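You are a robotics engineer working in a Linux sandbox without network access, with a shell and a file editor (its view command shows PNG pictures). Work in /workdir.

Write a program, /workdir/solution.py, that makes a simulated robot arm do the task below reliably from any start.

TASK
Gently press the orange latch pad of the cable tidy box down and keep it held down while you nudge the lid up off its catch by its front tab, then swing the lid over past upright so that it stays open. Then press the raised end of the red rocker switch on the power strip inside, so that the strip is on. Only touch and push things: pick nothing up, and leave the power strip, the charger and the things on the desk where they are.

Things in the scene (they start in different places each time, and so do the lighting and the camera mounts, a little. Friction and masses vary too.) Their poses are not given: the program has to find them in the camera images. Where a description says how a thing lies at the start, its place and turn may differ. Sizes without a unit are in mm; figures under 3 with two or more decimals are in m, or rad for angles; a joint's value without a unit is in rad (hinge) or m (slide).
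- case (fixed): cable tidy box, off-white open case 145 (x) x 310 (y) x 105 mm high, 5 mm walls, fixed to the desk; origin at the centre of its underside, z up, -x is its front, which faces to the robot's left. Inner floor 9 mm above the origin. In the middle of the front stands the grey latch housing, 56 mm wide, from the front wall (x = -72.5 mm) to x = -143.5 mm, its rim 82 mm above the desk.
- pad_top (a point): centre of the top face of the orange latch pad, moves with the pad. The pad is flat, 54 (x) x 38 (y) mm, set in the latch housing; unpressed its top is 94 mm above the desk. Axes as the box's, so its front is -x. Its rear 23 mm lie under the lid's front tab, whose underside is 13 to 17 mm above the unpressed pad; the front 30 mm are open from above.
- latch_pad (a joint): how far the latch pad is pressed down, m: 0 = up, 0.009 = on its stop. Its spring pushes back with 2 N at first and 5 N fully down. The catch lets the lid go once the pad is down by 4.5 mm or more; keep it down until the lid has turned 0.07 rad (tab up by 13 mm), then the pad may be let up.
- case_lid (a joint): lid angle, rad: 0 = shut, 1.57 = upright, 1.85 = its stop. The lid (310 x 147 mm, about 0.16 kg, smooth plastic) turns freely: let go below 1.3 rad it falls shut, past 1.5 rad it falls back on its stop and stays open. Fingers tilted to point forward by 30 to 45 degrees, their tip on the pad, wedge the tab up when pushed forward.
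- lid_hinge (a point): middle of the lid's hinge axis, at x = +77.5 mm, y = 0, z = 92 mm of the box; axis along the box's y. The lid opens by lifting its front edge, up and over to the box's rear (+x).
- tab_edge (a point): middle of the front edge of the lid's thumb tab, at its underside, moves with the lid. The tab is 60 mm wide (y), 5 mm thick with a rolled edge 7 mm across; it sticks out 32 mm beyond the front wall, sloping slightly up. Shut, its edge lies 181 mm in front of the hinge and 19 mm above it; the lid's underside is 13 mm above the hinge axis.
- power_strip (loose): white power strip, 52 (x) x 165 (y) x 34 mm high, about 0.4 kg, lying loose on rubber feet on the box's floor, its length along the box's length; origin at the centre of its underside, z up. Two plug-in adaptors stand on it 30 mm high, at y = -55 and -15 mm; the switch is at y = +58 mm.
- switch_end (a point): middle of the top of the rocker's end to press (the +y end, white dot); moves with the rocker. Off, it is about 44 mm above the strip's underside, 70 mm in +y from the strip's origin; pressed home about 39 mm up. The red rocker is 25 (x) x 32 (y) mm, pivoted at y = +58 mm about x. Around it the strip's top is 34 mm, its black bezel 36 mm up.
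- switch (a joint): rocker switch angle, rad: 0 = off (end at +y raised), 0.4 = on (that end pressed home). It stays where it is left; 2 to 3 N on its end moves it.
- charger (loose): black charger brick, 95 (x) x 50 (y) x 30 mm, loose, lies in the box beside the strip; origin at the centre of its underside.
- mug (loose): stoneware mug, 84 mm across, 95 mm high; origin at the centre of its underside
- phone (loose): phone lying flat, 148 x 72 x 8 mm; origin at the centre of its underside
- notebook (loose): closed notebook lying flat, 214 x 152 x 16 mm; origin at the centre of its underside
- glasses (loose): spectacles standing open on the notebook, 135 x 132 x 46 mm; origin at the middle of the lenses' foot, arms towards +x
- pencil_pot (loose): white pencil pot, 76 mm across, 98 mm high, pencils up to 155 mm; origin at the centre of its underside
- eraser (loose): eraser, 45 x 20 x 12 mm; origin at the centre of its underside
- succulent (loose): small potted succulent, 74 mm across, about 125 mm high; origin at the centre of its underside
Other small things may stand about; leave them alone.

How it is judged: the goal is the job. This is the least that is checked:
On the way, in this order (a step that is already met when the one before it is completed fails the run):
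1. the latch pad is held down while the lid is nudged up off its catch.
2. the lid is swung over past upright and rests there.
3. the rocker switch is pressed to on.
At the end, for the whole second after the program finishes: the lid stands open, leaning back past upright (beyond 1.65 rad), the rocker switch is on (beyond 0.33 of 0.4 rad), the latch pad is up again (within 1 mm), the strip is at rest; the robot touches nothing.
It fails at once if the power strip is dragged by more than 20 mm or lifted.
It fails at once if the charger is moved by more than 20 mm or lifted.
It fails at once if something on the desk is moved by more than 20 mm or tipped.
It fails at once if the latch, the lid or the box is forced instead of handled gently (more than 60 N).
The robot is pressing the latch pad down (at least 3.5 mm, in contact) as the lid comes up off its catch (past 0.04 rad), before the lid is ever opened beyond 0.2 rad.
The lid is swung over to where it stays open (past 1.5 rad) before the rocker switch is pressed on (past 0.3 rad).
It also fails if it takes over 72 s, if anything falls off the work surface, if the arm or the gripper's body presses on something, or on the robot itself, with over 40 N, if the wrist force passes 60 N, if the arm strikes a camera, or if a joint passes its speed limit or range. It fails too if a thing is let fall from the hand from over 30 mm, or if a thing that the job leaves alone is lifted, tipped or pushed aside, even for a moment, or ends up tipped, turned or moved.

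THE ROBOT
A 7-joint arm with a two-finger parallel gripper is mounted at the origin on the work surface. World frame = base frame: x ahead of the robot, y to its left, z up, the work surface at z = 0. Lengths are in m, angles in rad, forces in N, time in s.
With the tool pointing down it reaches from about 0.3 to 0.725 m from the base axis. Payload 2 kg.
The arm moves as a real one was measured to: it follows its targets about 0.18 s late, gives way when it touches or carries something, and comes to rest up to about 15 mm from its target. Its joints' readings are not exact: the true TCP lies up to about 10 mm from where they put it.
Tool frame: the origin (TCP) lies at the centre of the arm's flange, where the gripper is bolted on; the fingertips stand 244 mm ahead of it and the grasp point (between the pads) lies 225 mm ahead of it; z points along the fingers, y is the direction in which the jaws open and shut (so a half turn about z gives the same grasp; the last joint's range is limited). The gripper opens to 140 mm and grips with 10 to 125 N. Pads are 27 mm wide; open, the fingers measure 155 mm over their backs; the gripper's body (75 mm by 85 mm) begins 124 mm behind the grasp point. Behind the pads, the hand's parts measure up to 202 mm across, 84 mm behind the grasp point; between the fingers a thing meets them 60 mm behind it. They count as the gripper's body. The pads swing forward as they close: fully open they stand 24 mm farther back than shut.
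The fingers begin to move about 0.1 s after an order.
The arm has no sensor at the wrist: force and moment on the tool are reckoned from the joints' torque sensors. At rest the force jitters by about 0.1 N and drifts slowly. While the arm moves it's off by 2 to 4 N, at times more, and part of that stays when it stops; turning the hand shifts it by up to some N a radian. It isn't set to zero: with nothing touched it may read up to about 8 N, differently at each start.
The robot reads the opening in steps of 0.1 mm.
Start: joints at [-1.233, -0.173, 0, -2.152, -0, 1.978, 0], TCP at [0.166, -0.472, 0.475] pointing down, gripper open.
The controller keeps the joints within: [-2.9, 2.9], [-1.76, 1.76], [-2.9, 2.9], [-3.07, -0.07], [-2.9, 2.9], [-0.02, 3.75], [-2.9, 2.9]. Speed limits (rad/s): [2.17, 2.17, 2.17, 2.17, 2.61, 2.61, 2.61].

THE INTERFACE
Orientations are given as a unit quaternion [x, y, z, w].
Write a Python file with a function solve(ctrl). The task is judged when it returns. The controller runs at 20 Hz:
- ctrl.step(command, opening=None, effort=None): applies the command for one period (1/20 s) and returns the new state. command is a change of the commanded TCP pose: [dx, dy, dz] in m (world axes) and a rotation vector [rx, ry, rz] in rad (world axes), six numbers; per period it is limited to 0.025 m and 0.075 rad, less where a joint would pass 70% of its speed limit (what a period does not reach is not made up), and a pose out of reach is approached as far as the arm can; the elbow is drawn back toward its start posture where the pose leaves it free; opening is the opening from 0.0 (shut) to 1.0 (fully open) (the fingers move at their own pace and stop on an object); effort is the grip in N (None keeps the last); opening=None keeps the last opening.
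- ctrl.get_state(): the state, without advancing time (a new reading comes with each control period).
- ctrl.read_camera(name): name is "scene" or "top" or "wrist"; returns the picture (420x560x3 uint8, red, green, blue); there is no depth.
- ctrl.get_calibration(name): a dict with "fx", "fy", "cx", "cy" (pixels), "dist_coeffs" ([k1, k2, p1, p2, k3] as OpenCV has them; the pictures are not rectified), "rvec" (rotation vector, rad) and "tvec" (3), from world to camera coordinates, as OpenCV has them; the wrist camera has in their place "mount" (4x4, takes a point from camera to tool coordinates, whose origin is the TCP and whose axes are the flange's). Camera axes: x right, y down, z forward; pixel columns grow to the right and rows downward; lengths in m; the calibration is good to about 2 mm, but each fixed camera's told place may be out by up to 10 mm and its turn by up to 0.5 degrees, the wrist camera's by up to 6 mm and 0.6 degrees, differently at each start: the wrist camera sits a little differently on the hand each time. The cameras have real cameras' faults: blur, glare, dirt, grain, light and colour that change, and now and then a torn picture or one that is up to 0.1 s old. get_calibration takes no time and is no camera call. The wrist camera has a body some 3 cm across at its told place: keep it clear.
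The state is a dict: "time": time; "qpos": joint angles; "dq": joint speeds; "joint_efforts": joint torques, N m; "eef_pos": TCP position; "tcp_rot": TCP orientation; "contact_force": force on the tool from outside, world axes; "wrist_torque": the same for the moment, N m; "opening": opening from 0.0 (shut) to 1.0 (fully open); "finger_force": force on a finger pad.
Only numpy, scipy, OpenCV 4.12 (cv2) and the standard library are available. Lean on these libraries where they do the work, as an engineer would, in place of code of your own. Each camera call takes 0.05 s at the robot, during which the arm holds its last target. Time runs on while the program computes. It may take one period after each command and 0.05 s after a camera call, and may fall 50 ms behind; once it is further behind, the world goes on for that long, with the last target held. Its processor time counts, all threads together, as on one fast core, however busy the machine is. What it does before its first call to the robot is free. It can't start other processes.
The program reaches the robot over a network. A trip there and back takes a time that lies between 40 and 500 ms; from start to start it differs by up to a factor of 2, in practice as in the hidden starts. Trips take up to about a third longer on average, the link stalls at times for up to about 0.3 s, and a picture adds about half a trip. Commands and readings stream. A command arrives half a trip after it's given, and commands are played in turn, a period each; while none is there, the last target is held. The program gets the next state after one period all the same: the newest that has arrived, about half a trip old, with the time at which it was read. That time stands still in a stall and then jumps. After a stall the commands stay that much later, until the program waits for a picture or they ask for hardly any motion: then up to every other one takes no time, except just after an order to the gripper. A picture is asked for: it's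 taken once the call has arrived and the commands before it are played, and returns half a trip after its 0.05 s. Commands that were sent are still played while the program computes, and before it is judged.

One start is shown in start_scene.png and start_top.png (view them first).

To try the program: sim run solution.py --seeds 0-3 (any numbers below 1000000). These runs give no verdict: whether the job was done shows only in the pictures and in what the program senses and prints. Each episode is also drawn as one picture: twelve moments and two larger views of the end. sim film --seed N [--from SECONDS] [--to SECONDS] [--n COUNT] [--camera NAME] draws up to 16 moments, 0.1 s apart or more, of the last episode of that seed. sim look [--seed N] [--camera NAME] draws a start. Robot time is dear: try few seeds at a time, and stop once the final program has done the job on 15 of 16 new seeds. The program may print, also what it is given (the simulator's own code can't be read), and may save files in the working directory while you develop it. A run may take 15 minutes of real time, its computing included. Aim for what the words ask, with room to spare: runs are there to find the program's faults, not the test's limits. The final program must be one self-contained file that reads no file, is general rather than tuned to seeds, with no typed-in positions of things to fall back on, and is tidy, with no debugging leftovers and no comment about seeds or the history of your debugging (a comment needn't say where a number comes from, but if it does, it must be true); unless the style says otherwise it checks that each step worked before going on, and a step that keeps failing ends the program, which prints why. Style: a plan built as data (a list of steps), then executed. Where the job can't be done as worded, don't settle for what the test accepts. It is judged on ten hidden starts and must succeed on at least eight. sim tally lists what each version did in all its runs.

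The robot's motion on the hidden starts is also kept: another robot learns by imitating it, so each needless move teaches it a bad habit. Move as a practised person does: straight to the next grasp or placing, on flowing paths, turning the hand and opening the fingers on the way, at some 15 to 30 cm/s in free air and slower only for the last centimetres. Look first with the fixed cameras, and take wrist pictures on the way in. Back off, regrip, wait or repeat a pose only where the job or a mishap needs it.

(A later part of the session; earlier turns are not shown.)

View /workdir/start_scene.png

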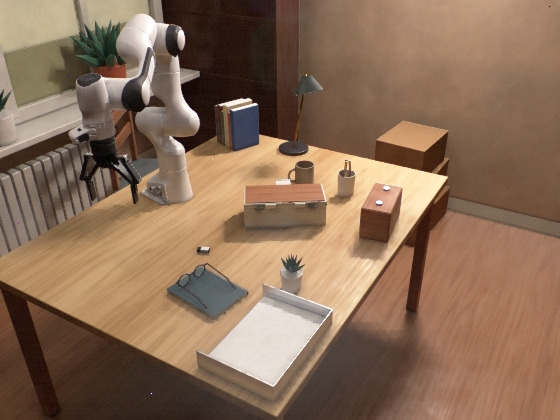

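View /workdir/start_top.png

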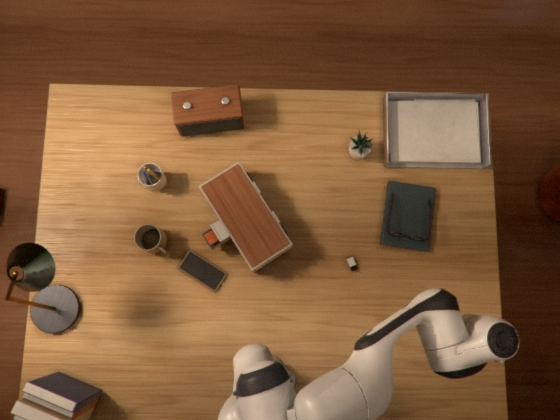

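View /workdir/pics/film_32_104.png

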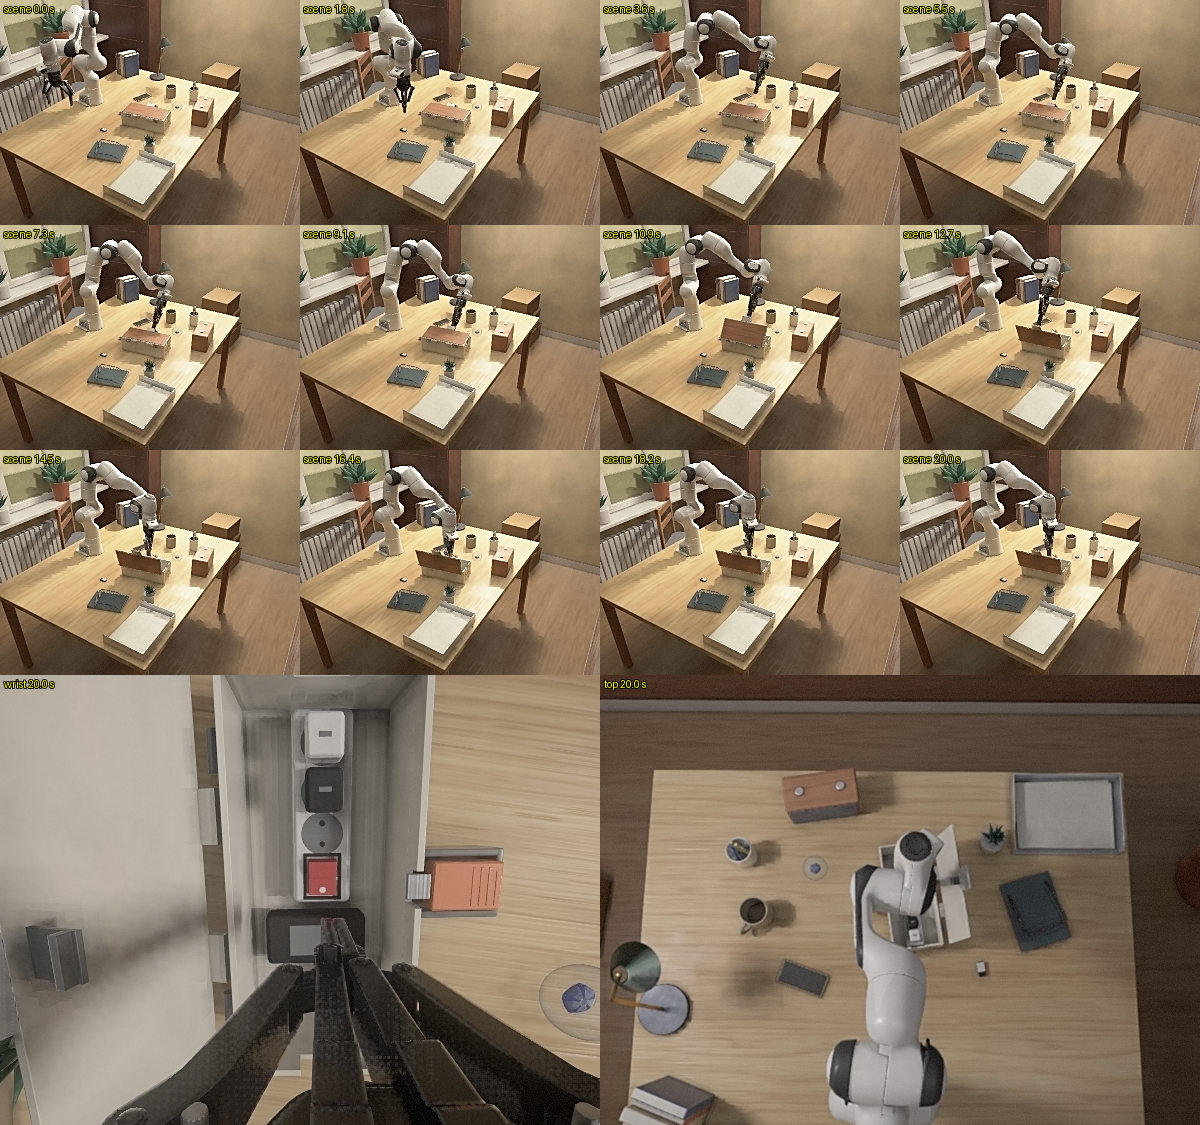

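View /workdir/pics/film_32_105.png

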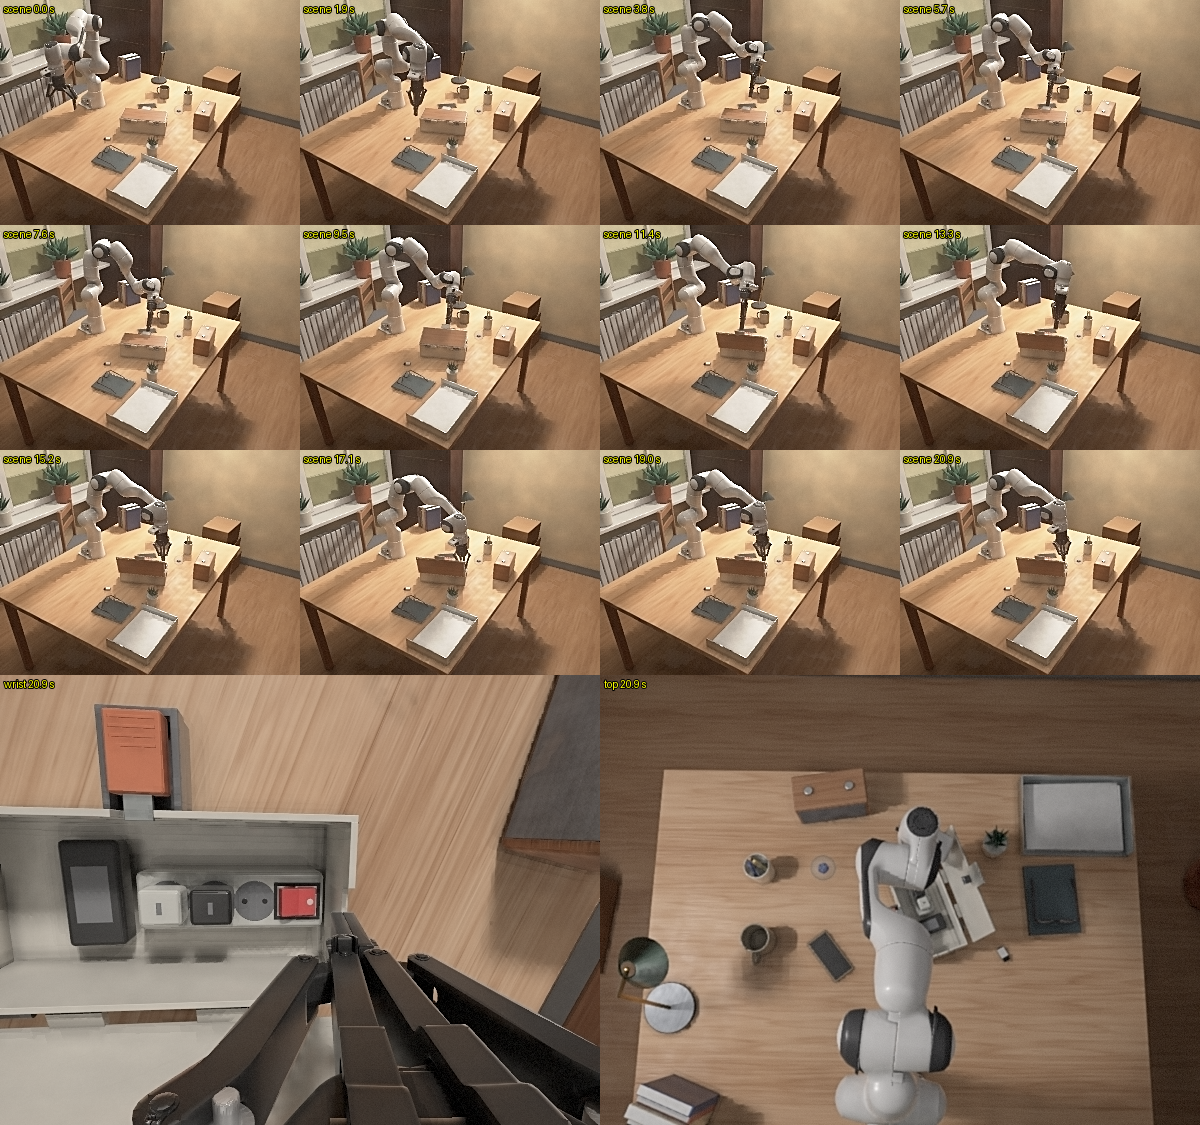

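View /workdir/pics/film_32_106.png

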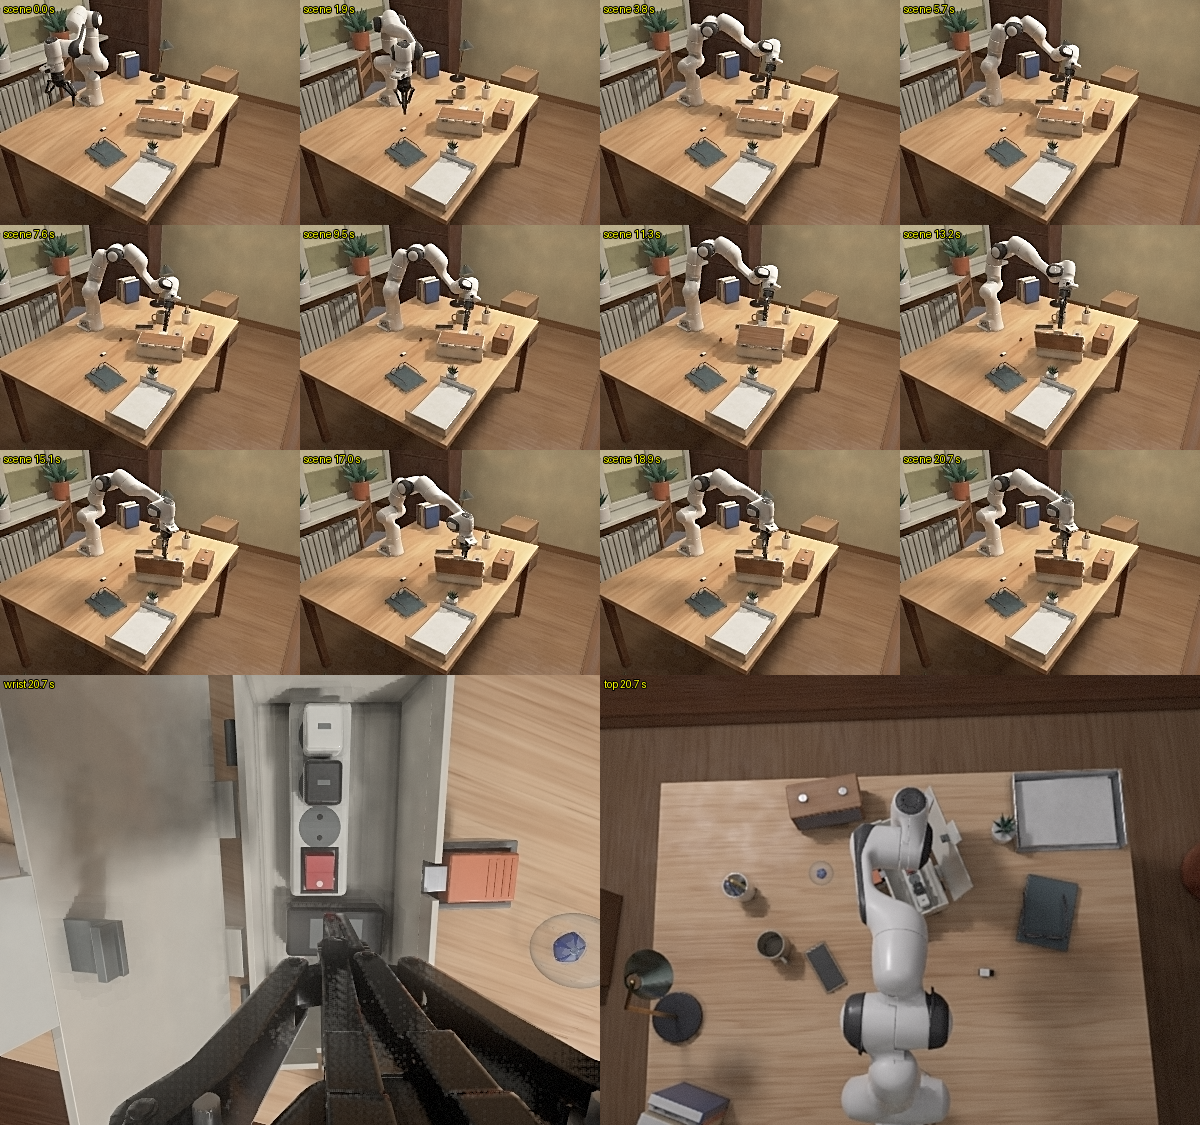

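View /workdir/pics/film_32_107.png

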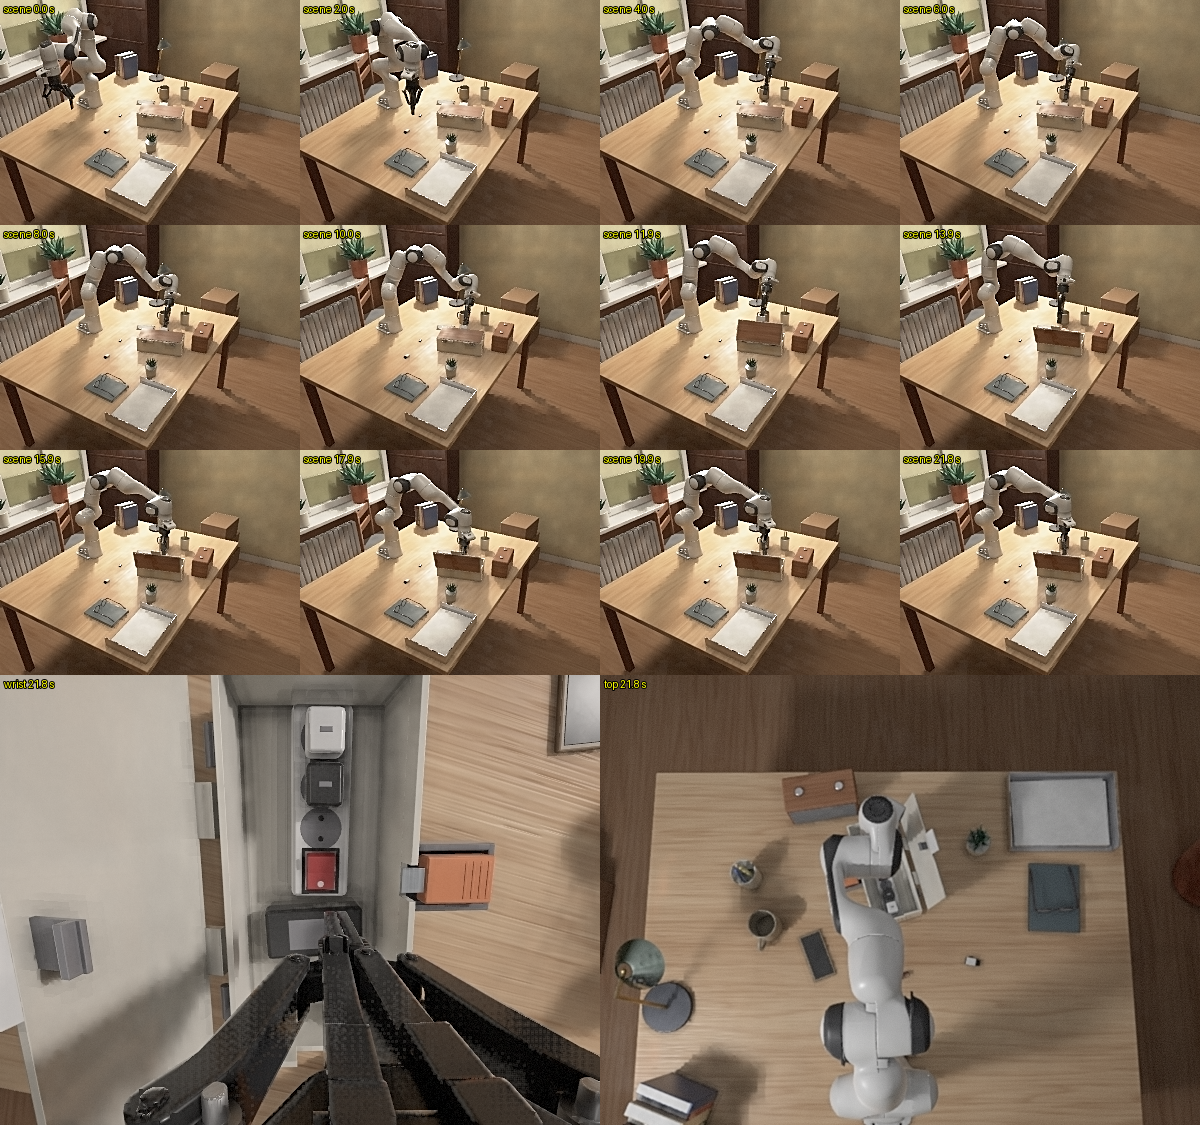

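```bash
cd /workdir && sim run solution.py --seeds 108-111
```

```text
seed 108: ran (19.89 s, 0.12 s of it while the program computed)
  peaks (forces smoothed over 0.04 s; joint_speed as a share of its limit): {'wrist_N': 11.91, 'joint_speed': 0.38}
  printed:
    Done: the lid stands open and the rocker is on.
seed 109: ran (19.65 s, 0.12 s of it while the program computed)
  peaks (forces smoothed over 0.04 s; joint_speed as a share of its limit): {'wrist_N': 10.13, 'joint_speed': 0.41}
  printed:
    Done: the lid stands open and the rocker is on.
seed 110: ran (21.77 s, 0.12 s of it while the program computed)
  peaks (forces smoothed over 0.04 s; joint_speed as a share of its limit): {'wrist_N': 13.01, 'joint_speed': 0.45}
  printed:
    Done: the lid stands open and the rocker is on.
seed 111: ran (19.72 s, 0.13 s of it while the program computed)
  peaks (forces smoothed over 0.04 s; joint_speed as a share of its limit): {'wrist_N': 12.62, 'joint_speed': 0.48}
  printed:
    Done: the lid stands open and the rocker is on.
seed 108 drawn, picture: /workdir/pics/film_36_108.png
seed 109 drawn, picture: /workdir/pics/film_36_109.png
seed 110 drawn, picture: /workdir/pics/film_36_110.png
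seed 111 drawn, picture: /workdir/pics/film_36_111.png
4 run
```

View /workdir/pics/film_36_108.png

View /workdir/pics/film_36_109.png

View /workdir/pics/film_36_110.png

View /workdir/pics/film_36_111.png

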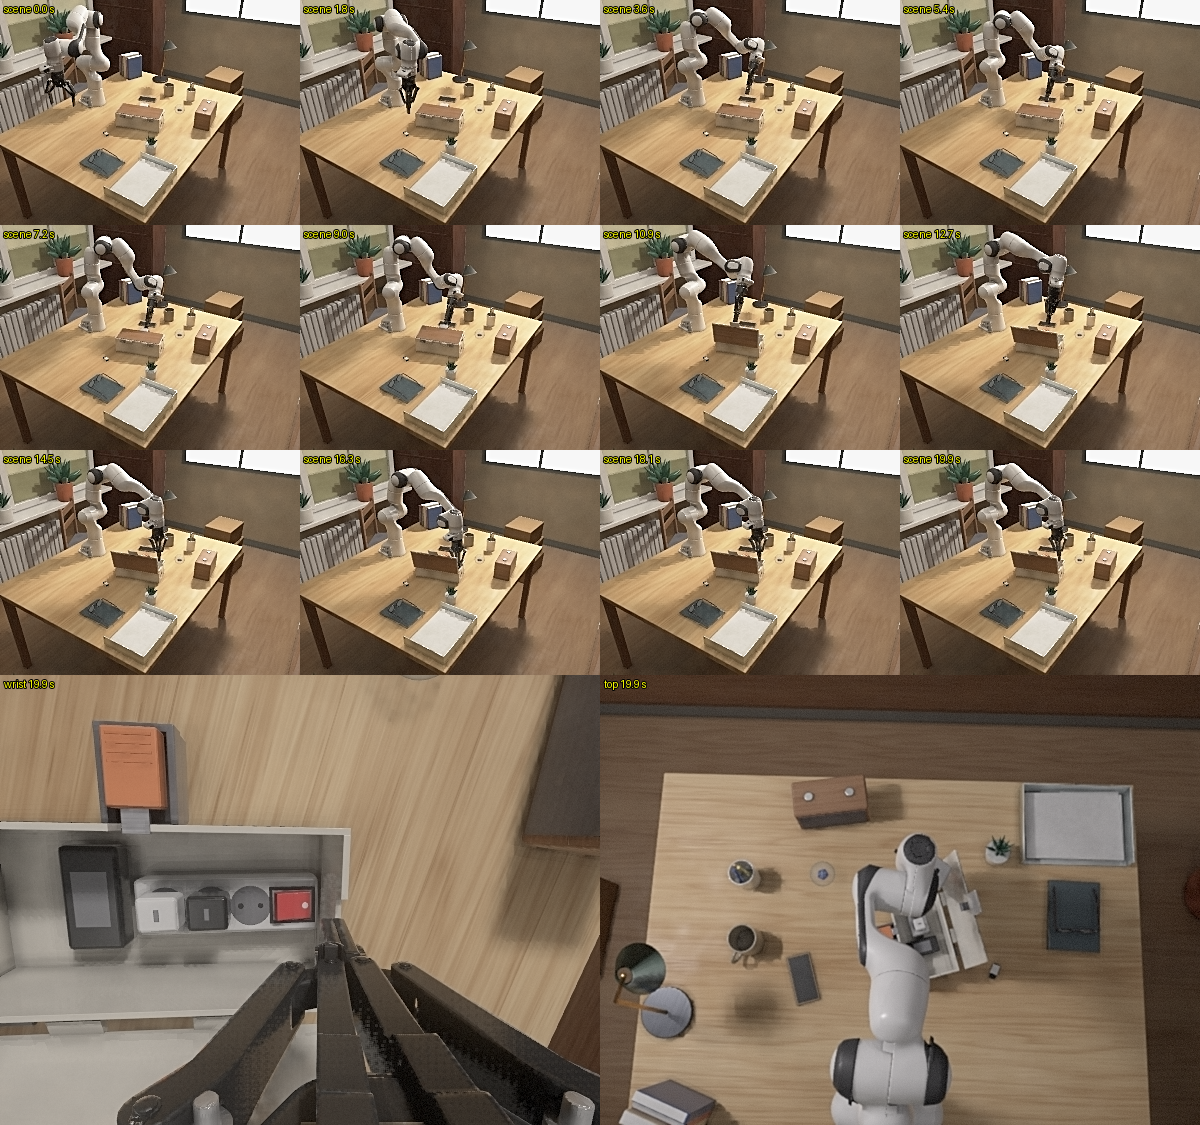

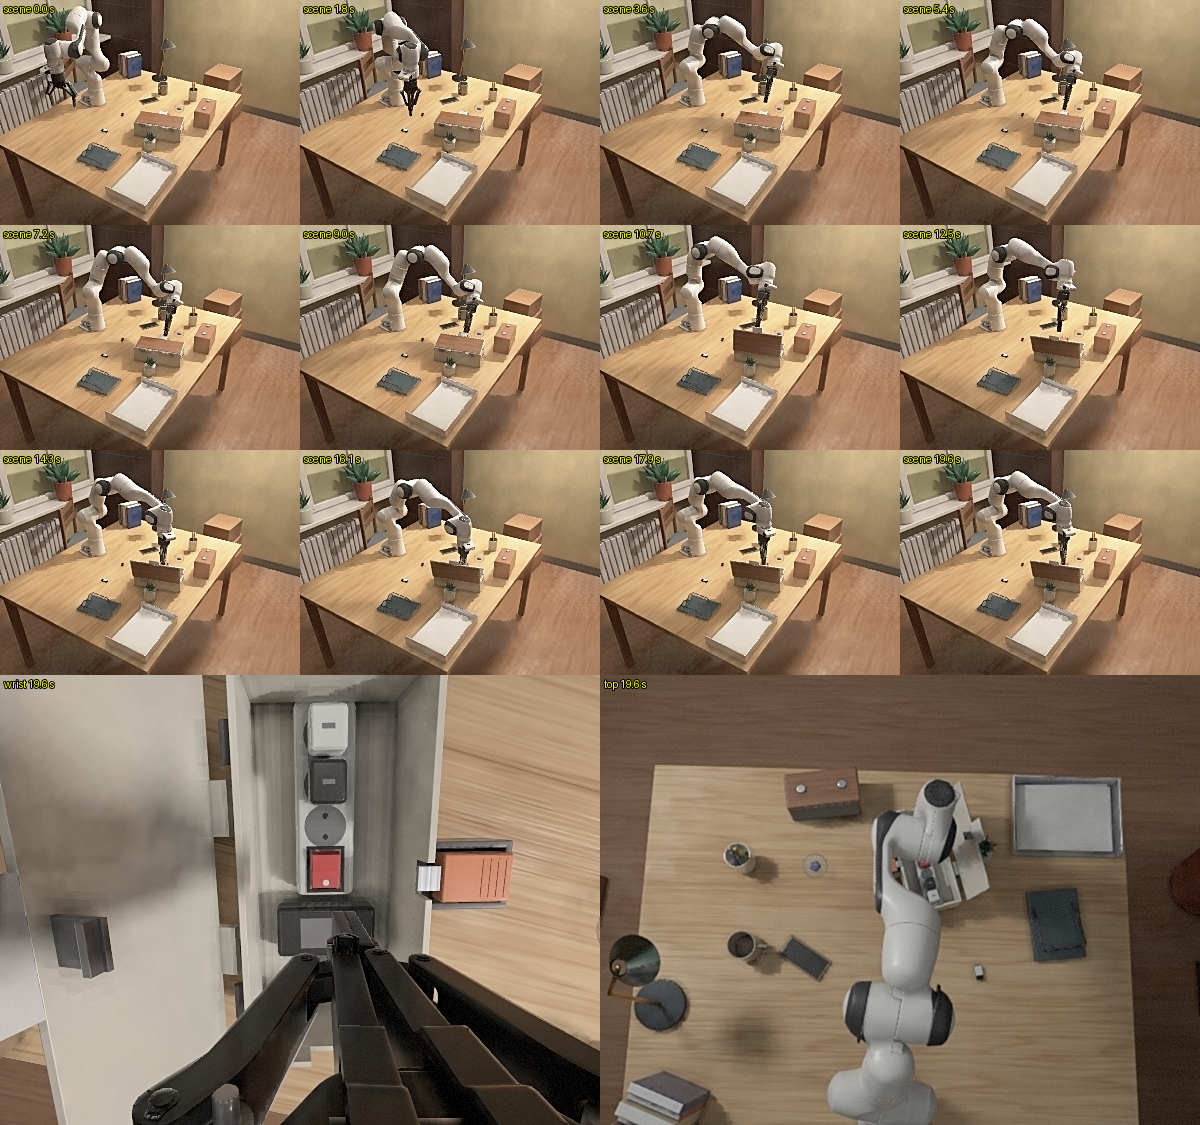

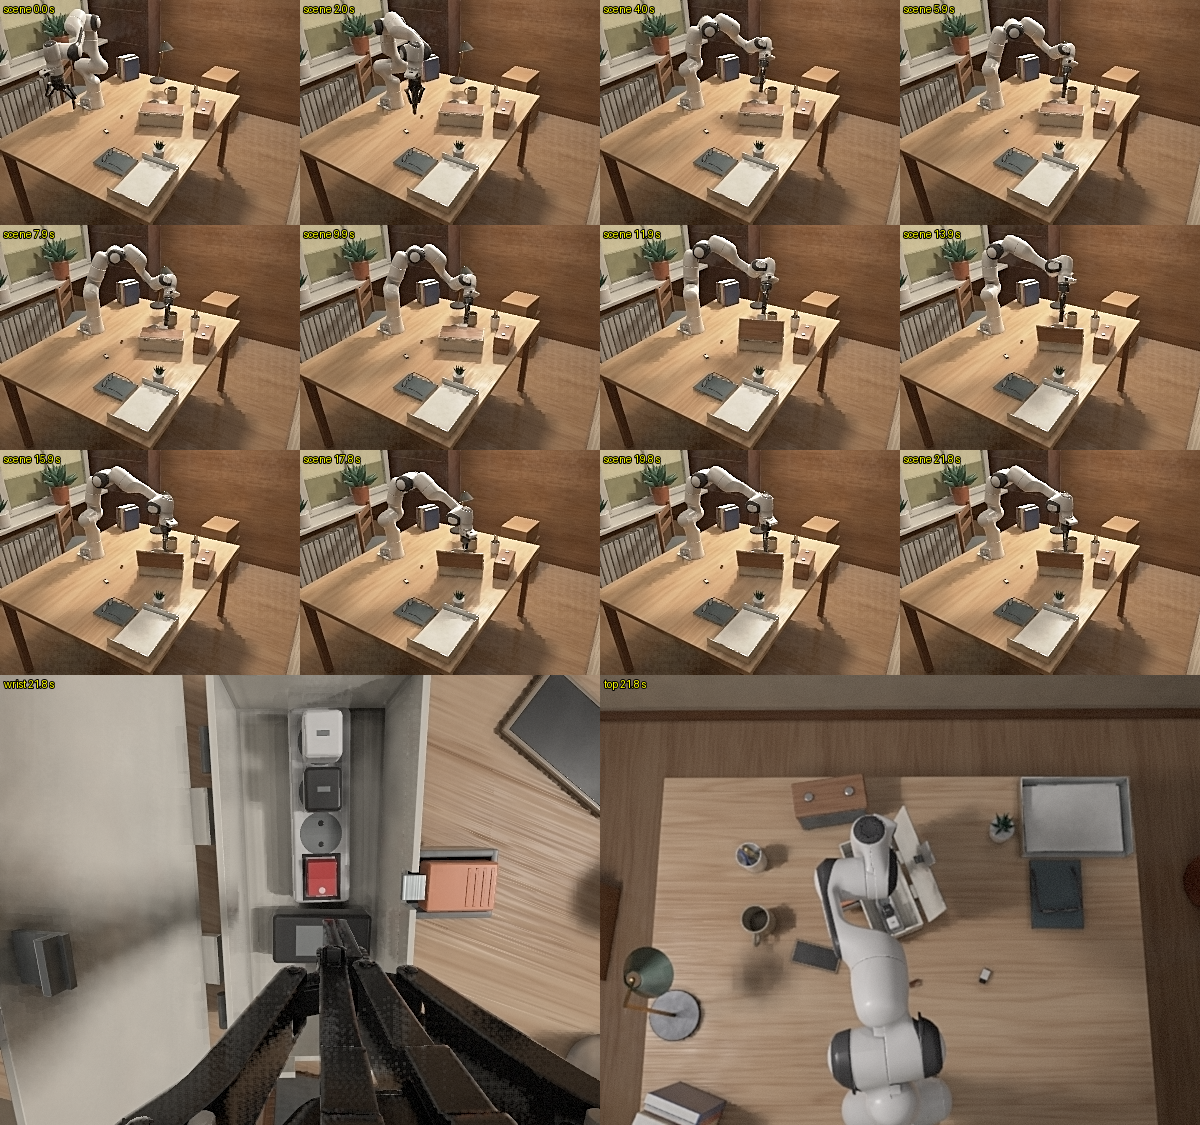

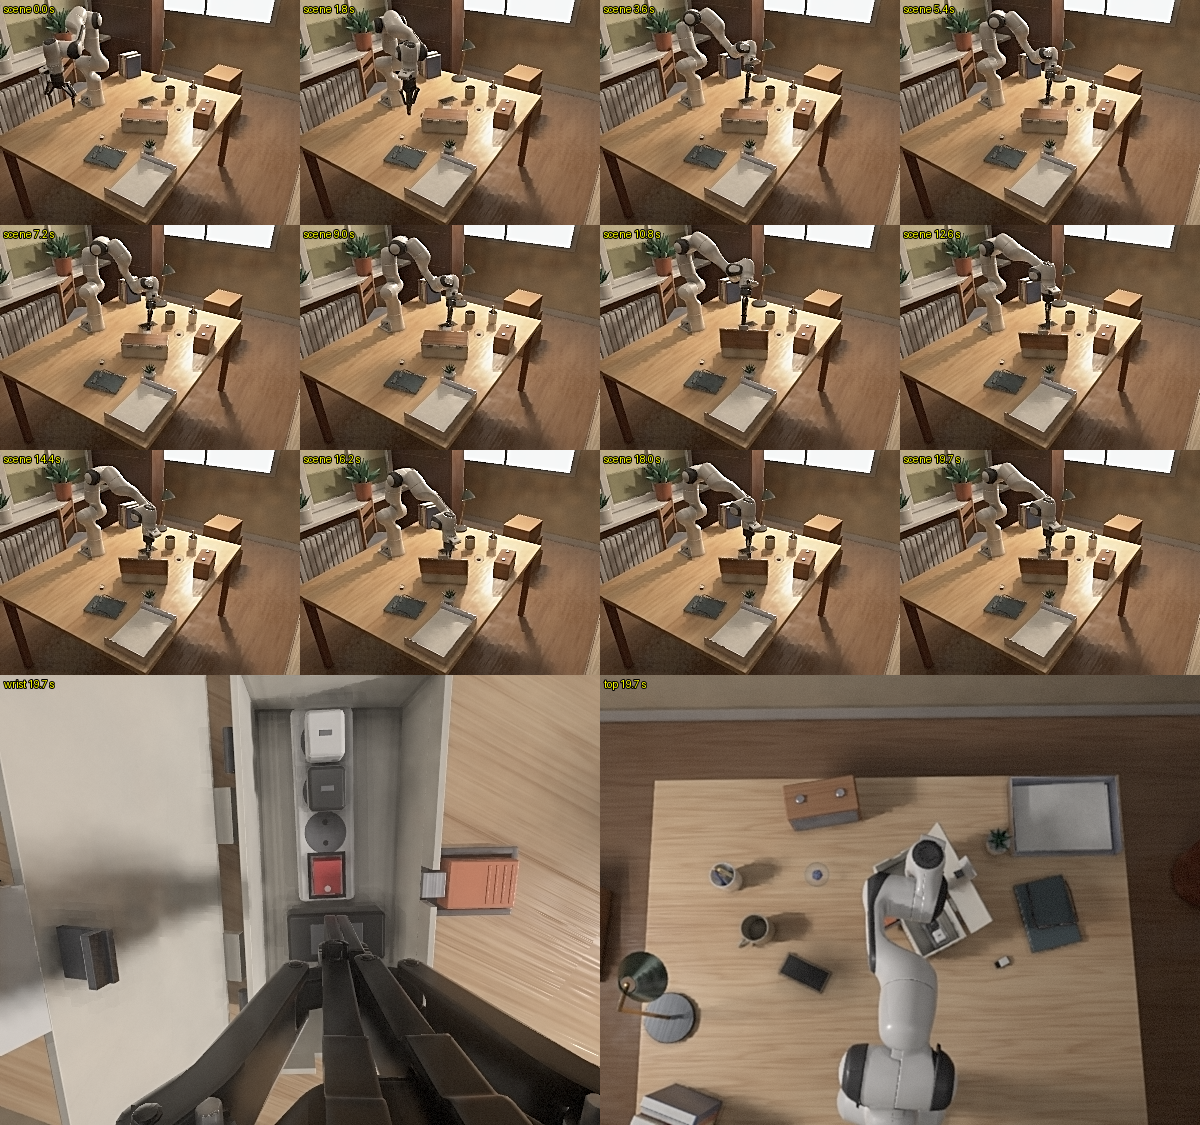

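```bash
cd /workdir && sim run solution.py --seeds 112-115; sim tally
```

```text
seed 112: ran (18.88 s, 0.12 s of it while the program computed)
  peaks (forces smoothed over 0.04 s; joint_speed as a share of its limit): {'wrist_N': 11.08, 'joint_speed': 0.45}
  printed:
    Done: the lid stands open and the rocker is on.
seed 113: ran (18.91 s, 0.12 s of it while the program computed)
  peaks (forces smoothed over 0.04 s; joint_speed as a share of its limit): {'wrist_N': 11.04, 'joint_speed': 0.41}
  printed:
    Done: the lid stands open and the rocker is on.
seed 114: ran (18.88 s, 0.14 s of it while the program computed)
  peaks (forces smoothed over 0.04 s; joint_speed as a share of its limit): {'wrist_N': 12.3, 'joint_speed': 0.47}
  printed:
    Done: the lid stands open and the rocker is on.
seed 115: ran (19.55 s, 0.12 s of it while the program computed)
  peaks (forces smoothed over 0.04 s; joint_speed as a share of its limit): {'wrist_N': 10.89, 'joint_speed': 0.4}
  printed:
    Done: the lid stands open and the rocker is on.
seed 112 drawn, picture: /workdir/pics/film_40_112.png
seed 113 drawn, picture: /workdir/pics/film_40_113.png
seed 114 drawn, picture: /workdir/pics/film_40_114.png
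seed 115 drawn, picture: /workdir/pics/film_40_115.png
4 run
version 1, dev/probe.py: 1 runs, on seeds 0; peak wrist force 0 N, highest fall 0 mm, largest shift of a thing to be left alone 0 mm
version 2, dev/probe2.py: 2 runs, on seeds 0-1; peak wrist force 1 N, highest fall 0 mm, largest shift of a thing to be left alone 0 mm
version 3, dev/run.py: 1 runs, on seeds 1; peak wrist force 21 N, highest fall 0 mm, largest shift of a thing to be left alone 0 mm
version 4, dev/run.py: 1 runs, on seeds 1; peak wrist force 60 N, highest fall 0 mm, largest shift of a thing to be left alone 0 mm
version 5, dev/run.py: 1 runs, on seeds 1; peak wrist force 22 N, highest fall 0 mm, largest shift of a thing to be left alone 0 mm
version 6, dev/run.py: 1 runs, on seeds 1; peak wrist force 17 N, highest fall 0 mm, largest shift of a thing to be left alone 0 mm
version 7, dev/run.py: 4 runs, on seeds 0,6,9,11; peak wrist force 31 N, highest fall 0 mm, largest shift of a thing to be left alone 3 mm
version 8, dev/run.py: 4 runs, on seeds 0-1,6,9; peak wrist force 12 N, highest fall 0 mm, largest shift of a thing to be left alone 0 mm
version 9, dev/run.py: 4 runs, on seeds 2-5; peak wrist force 14 N, highest fall 0 mm, largest shift of a thing to be left alone 0 mm
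version 10, dev/run.py: 4 runs, on seeds 7-8,10-11; peak wrist force 14 N, highest fall 0 mm, largest shift of a thing to be left alone 0 mm
version 11, dev/run.py: 1 runs, on seeds 7; peak wrist force 27 N, highest fall 0 mm, largest shift of a thing to be left alone 0 mm
version 12, solution.py as it stands: 16 runs, on seeds 100-115; peak wrist force 14 N, highest fall 0 mm, largest shift of a thing to be left alone 0 mm
```

View /workdir/pics/film_40_112.png

View /workdir/pics/film_40_113.png

View /workdir/pics/film_40_114.png

View /workdir/pics/film_40_115.png

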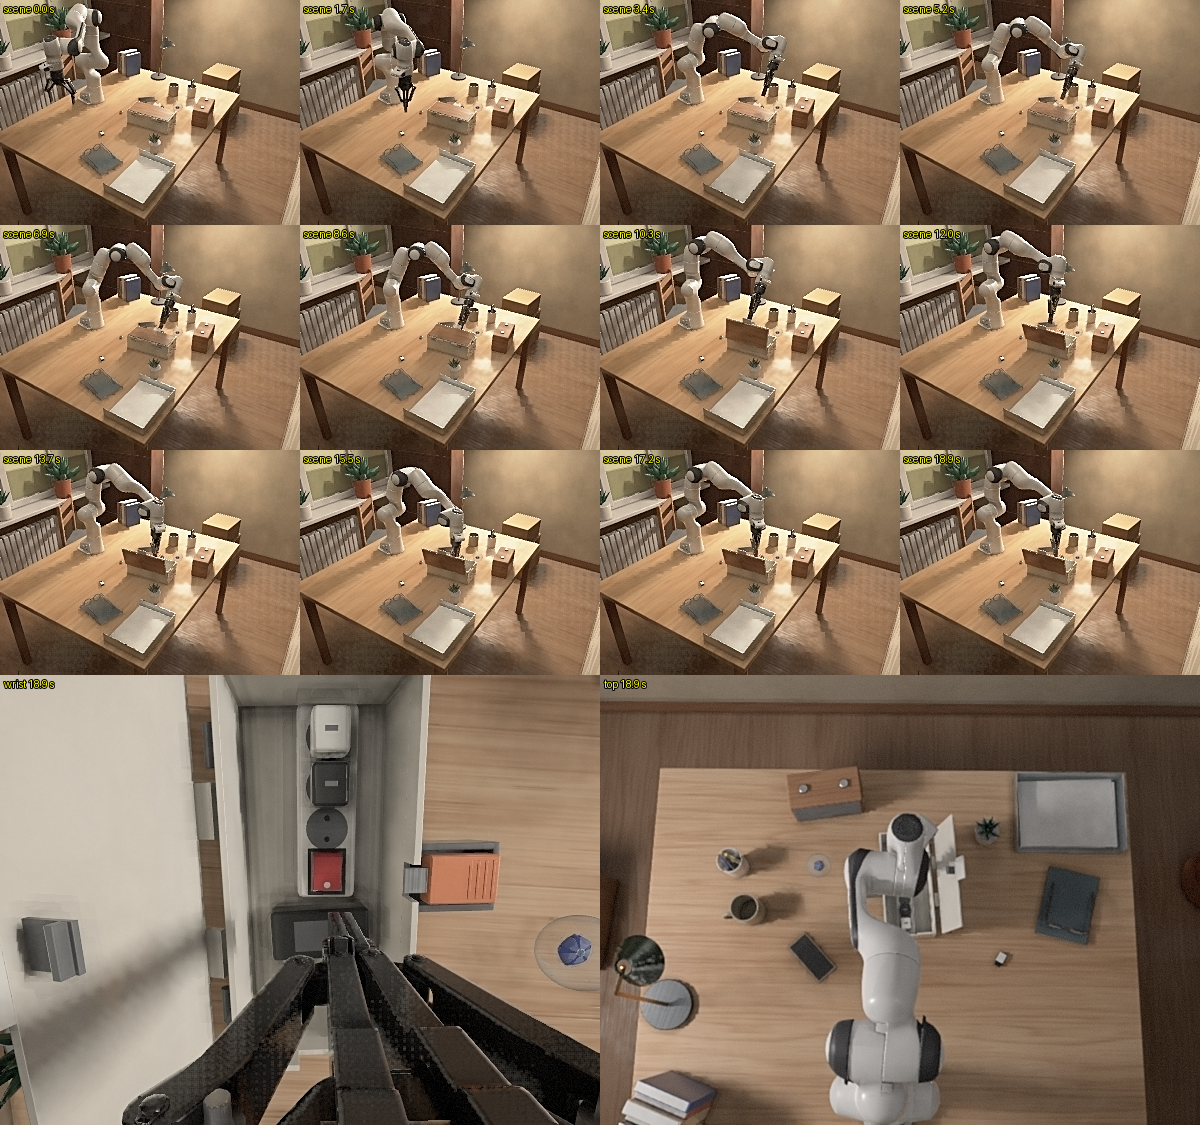

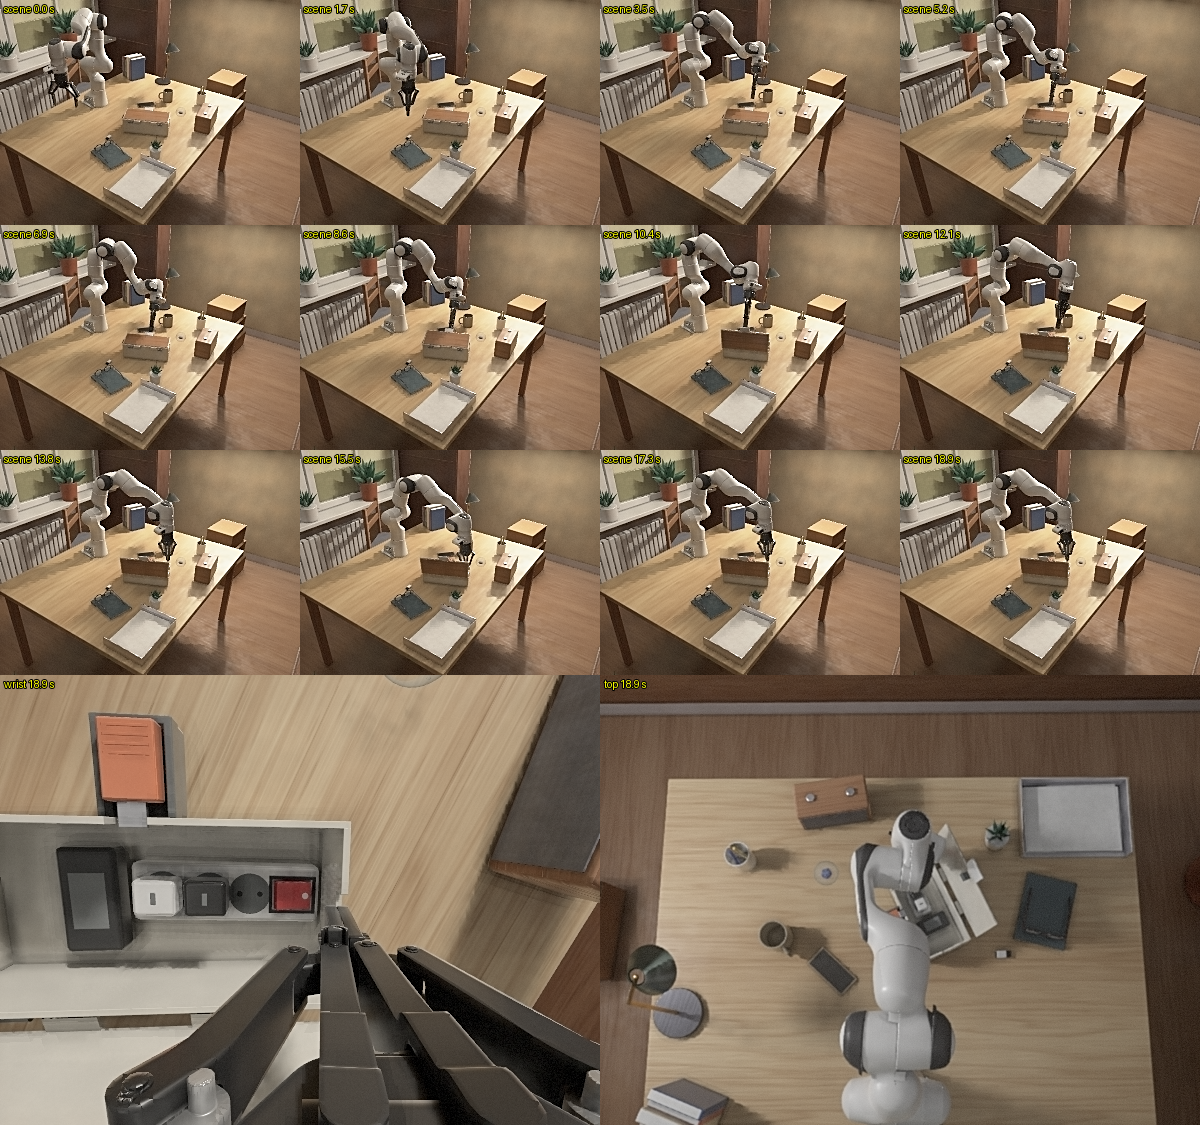

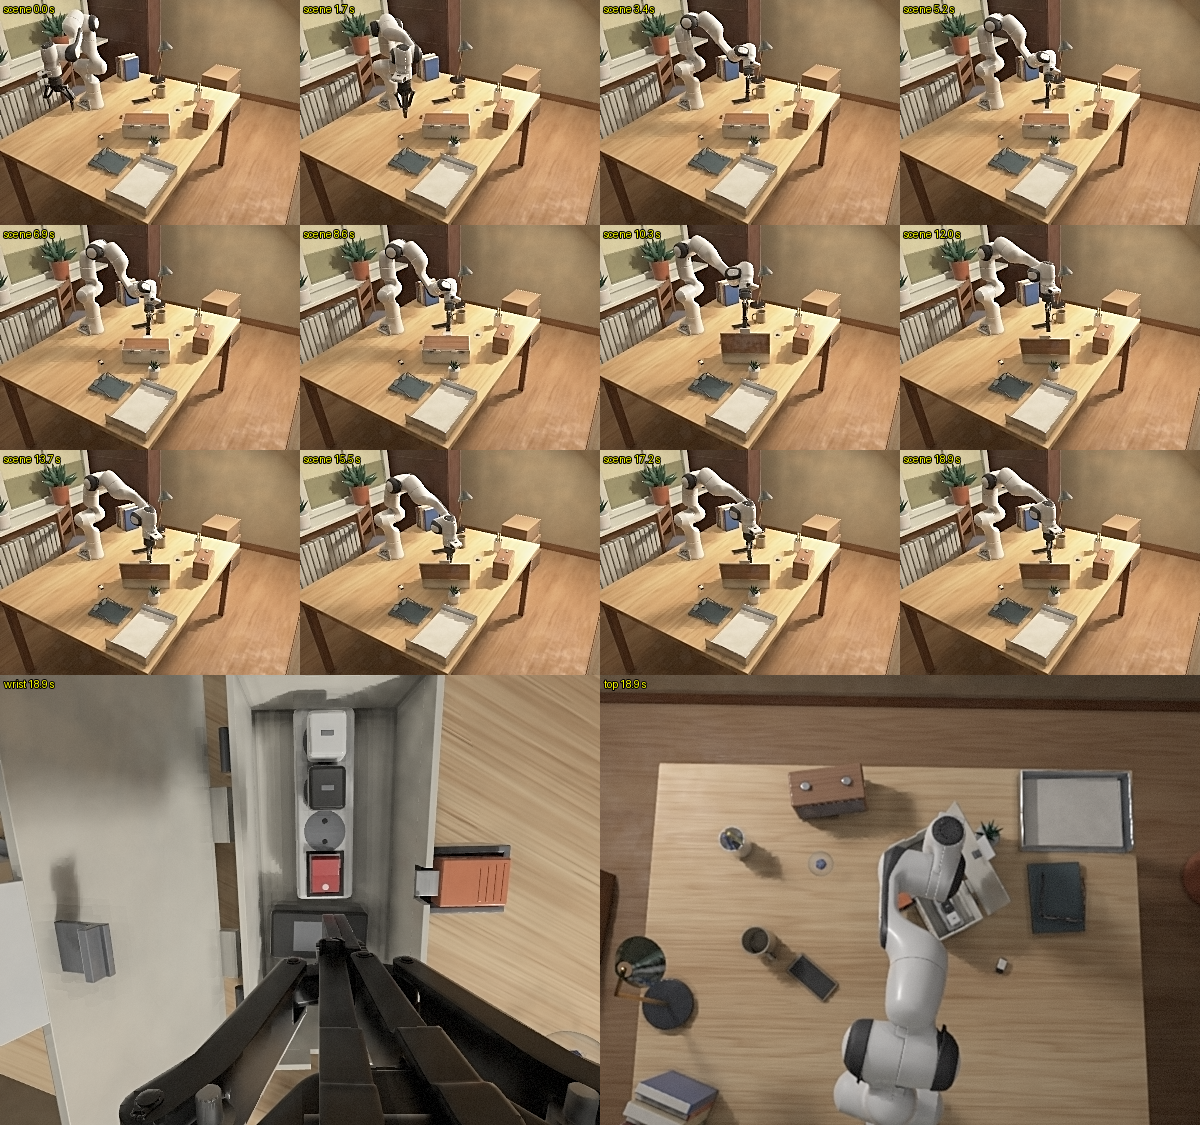

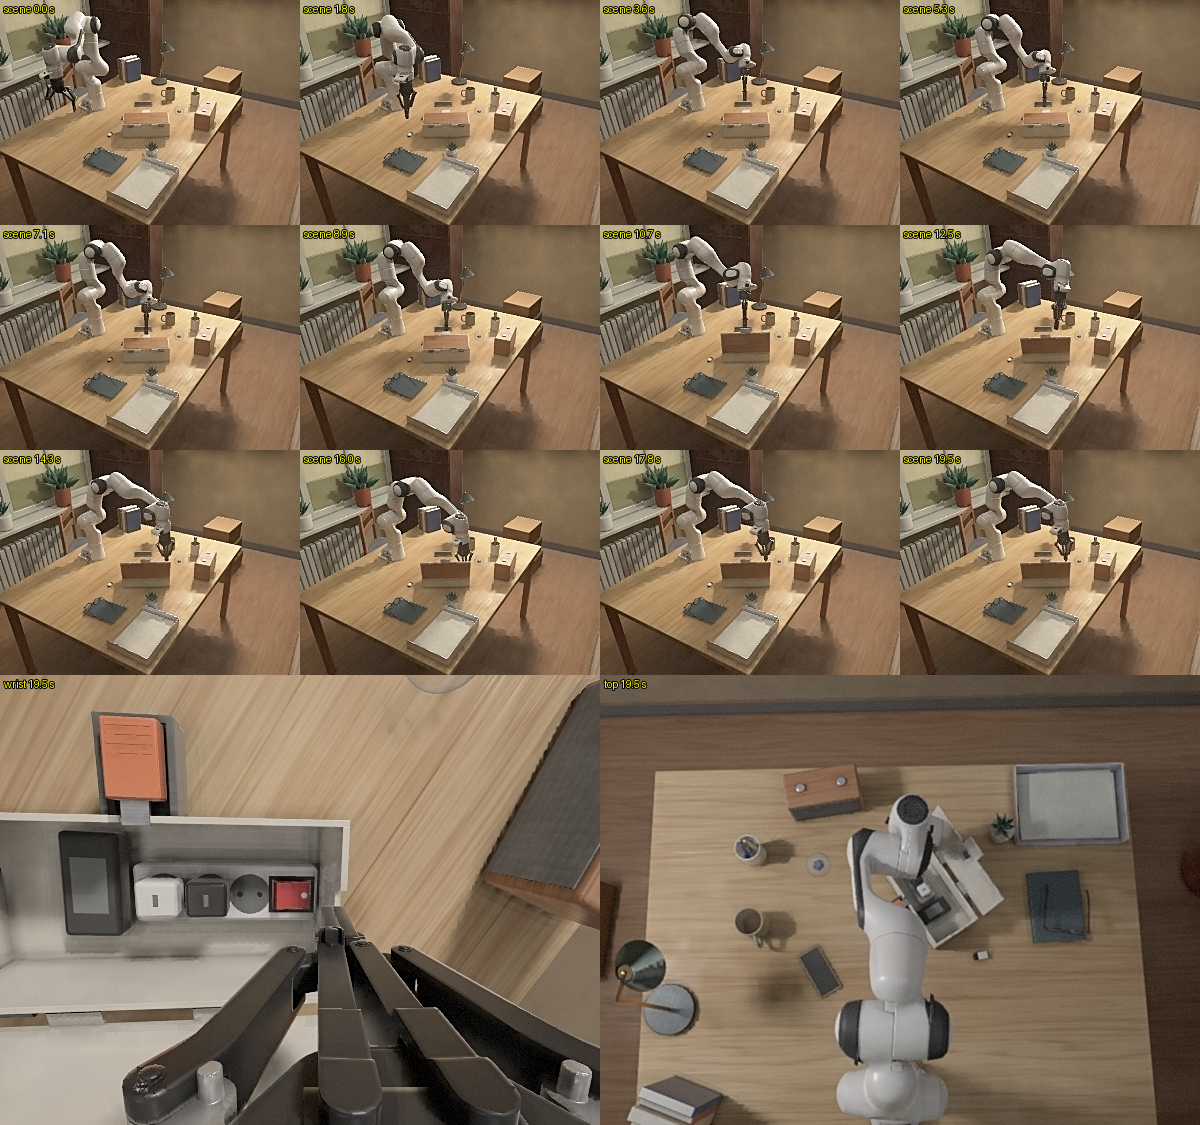

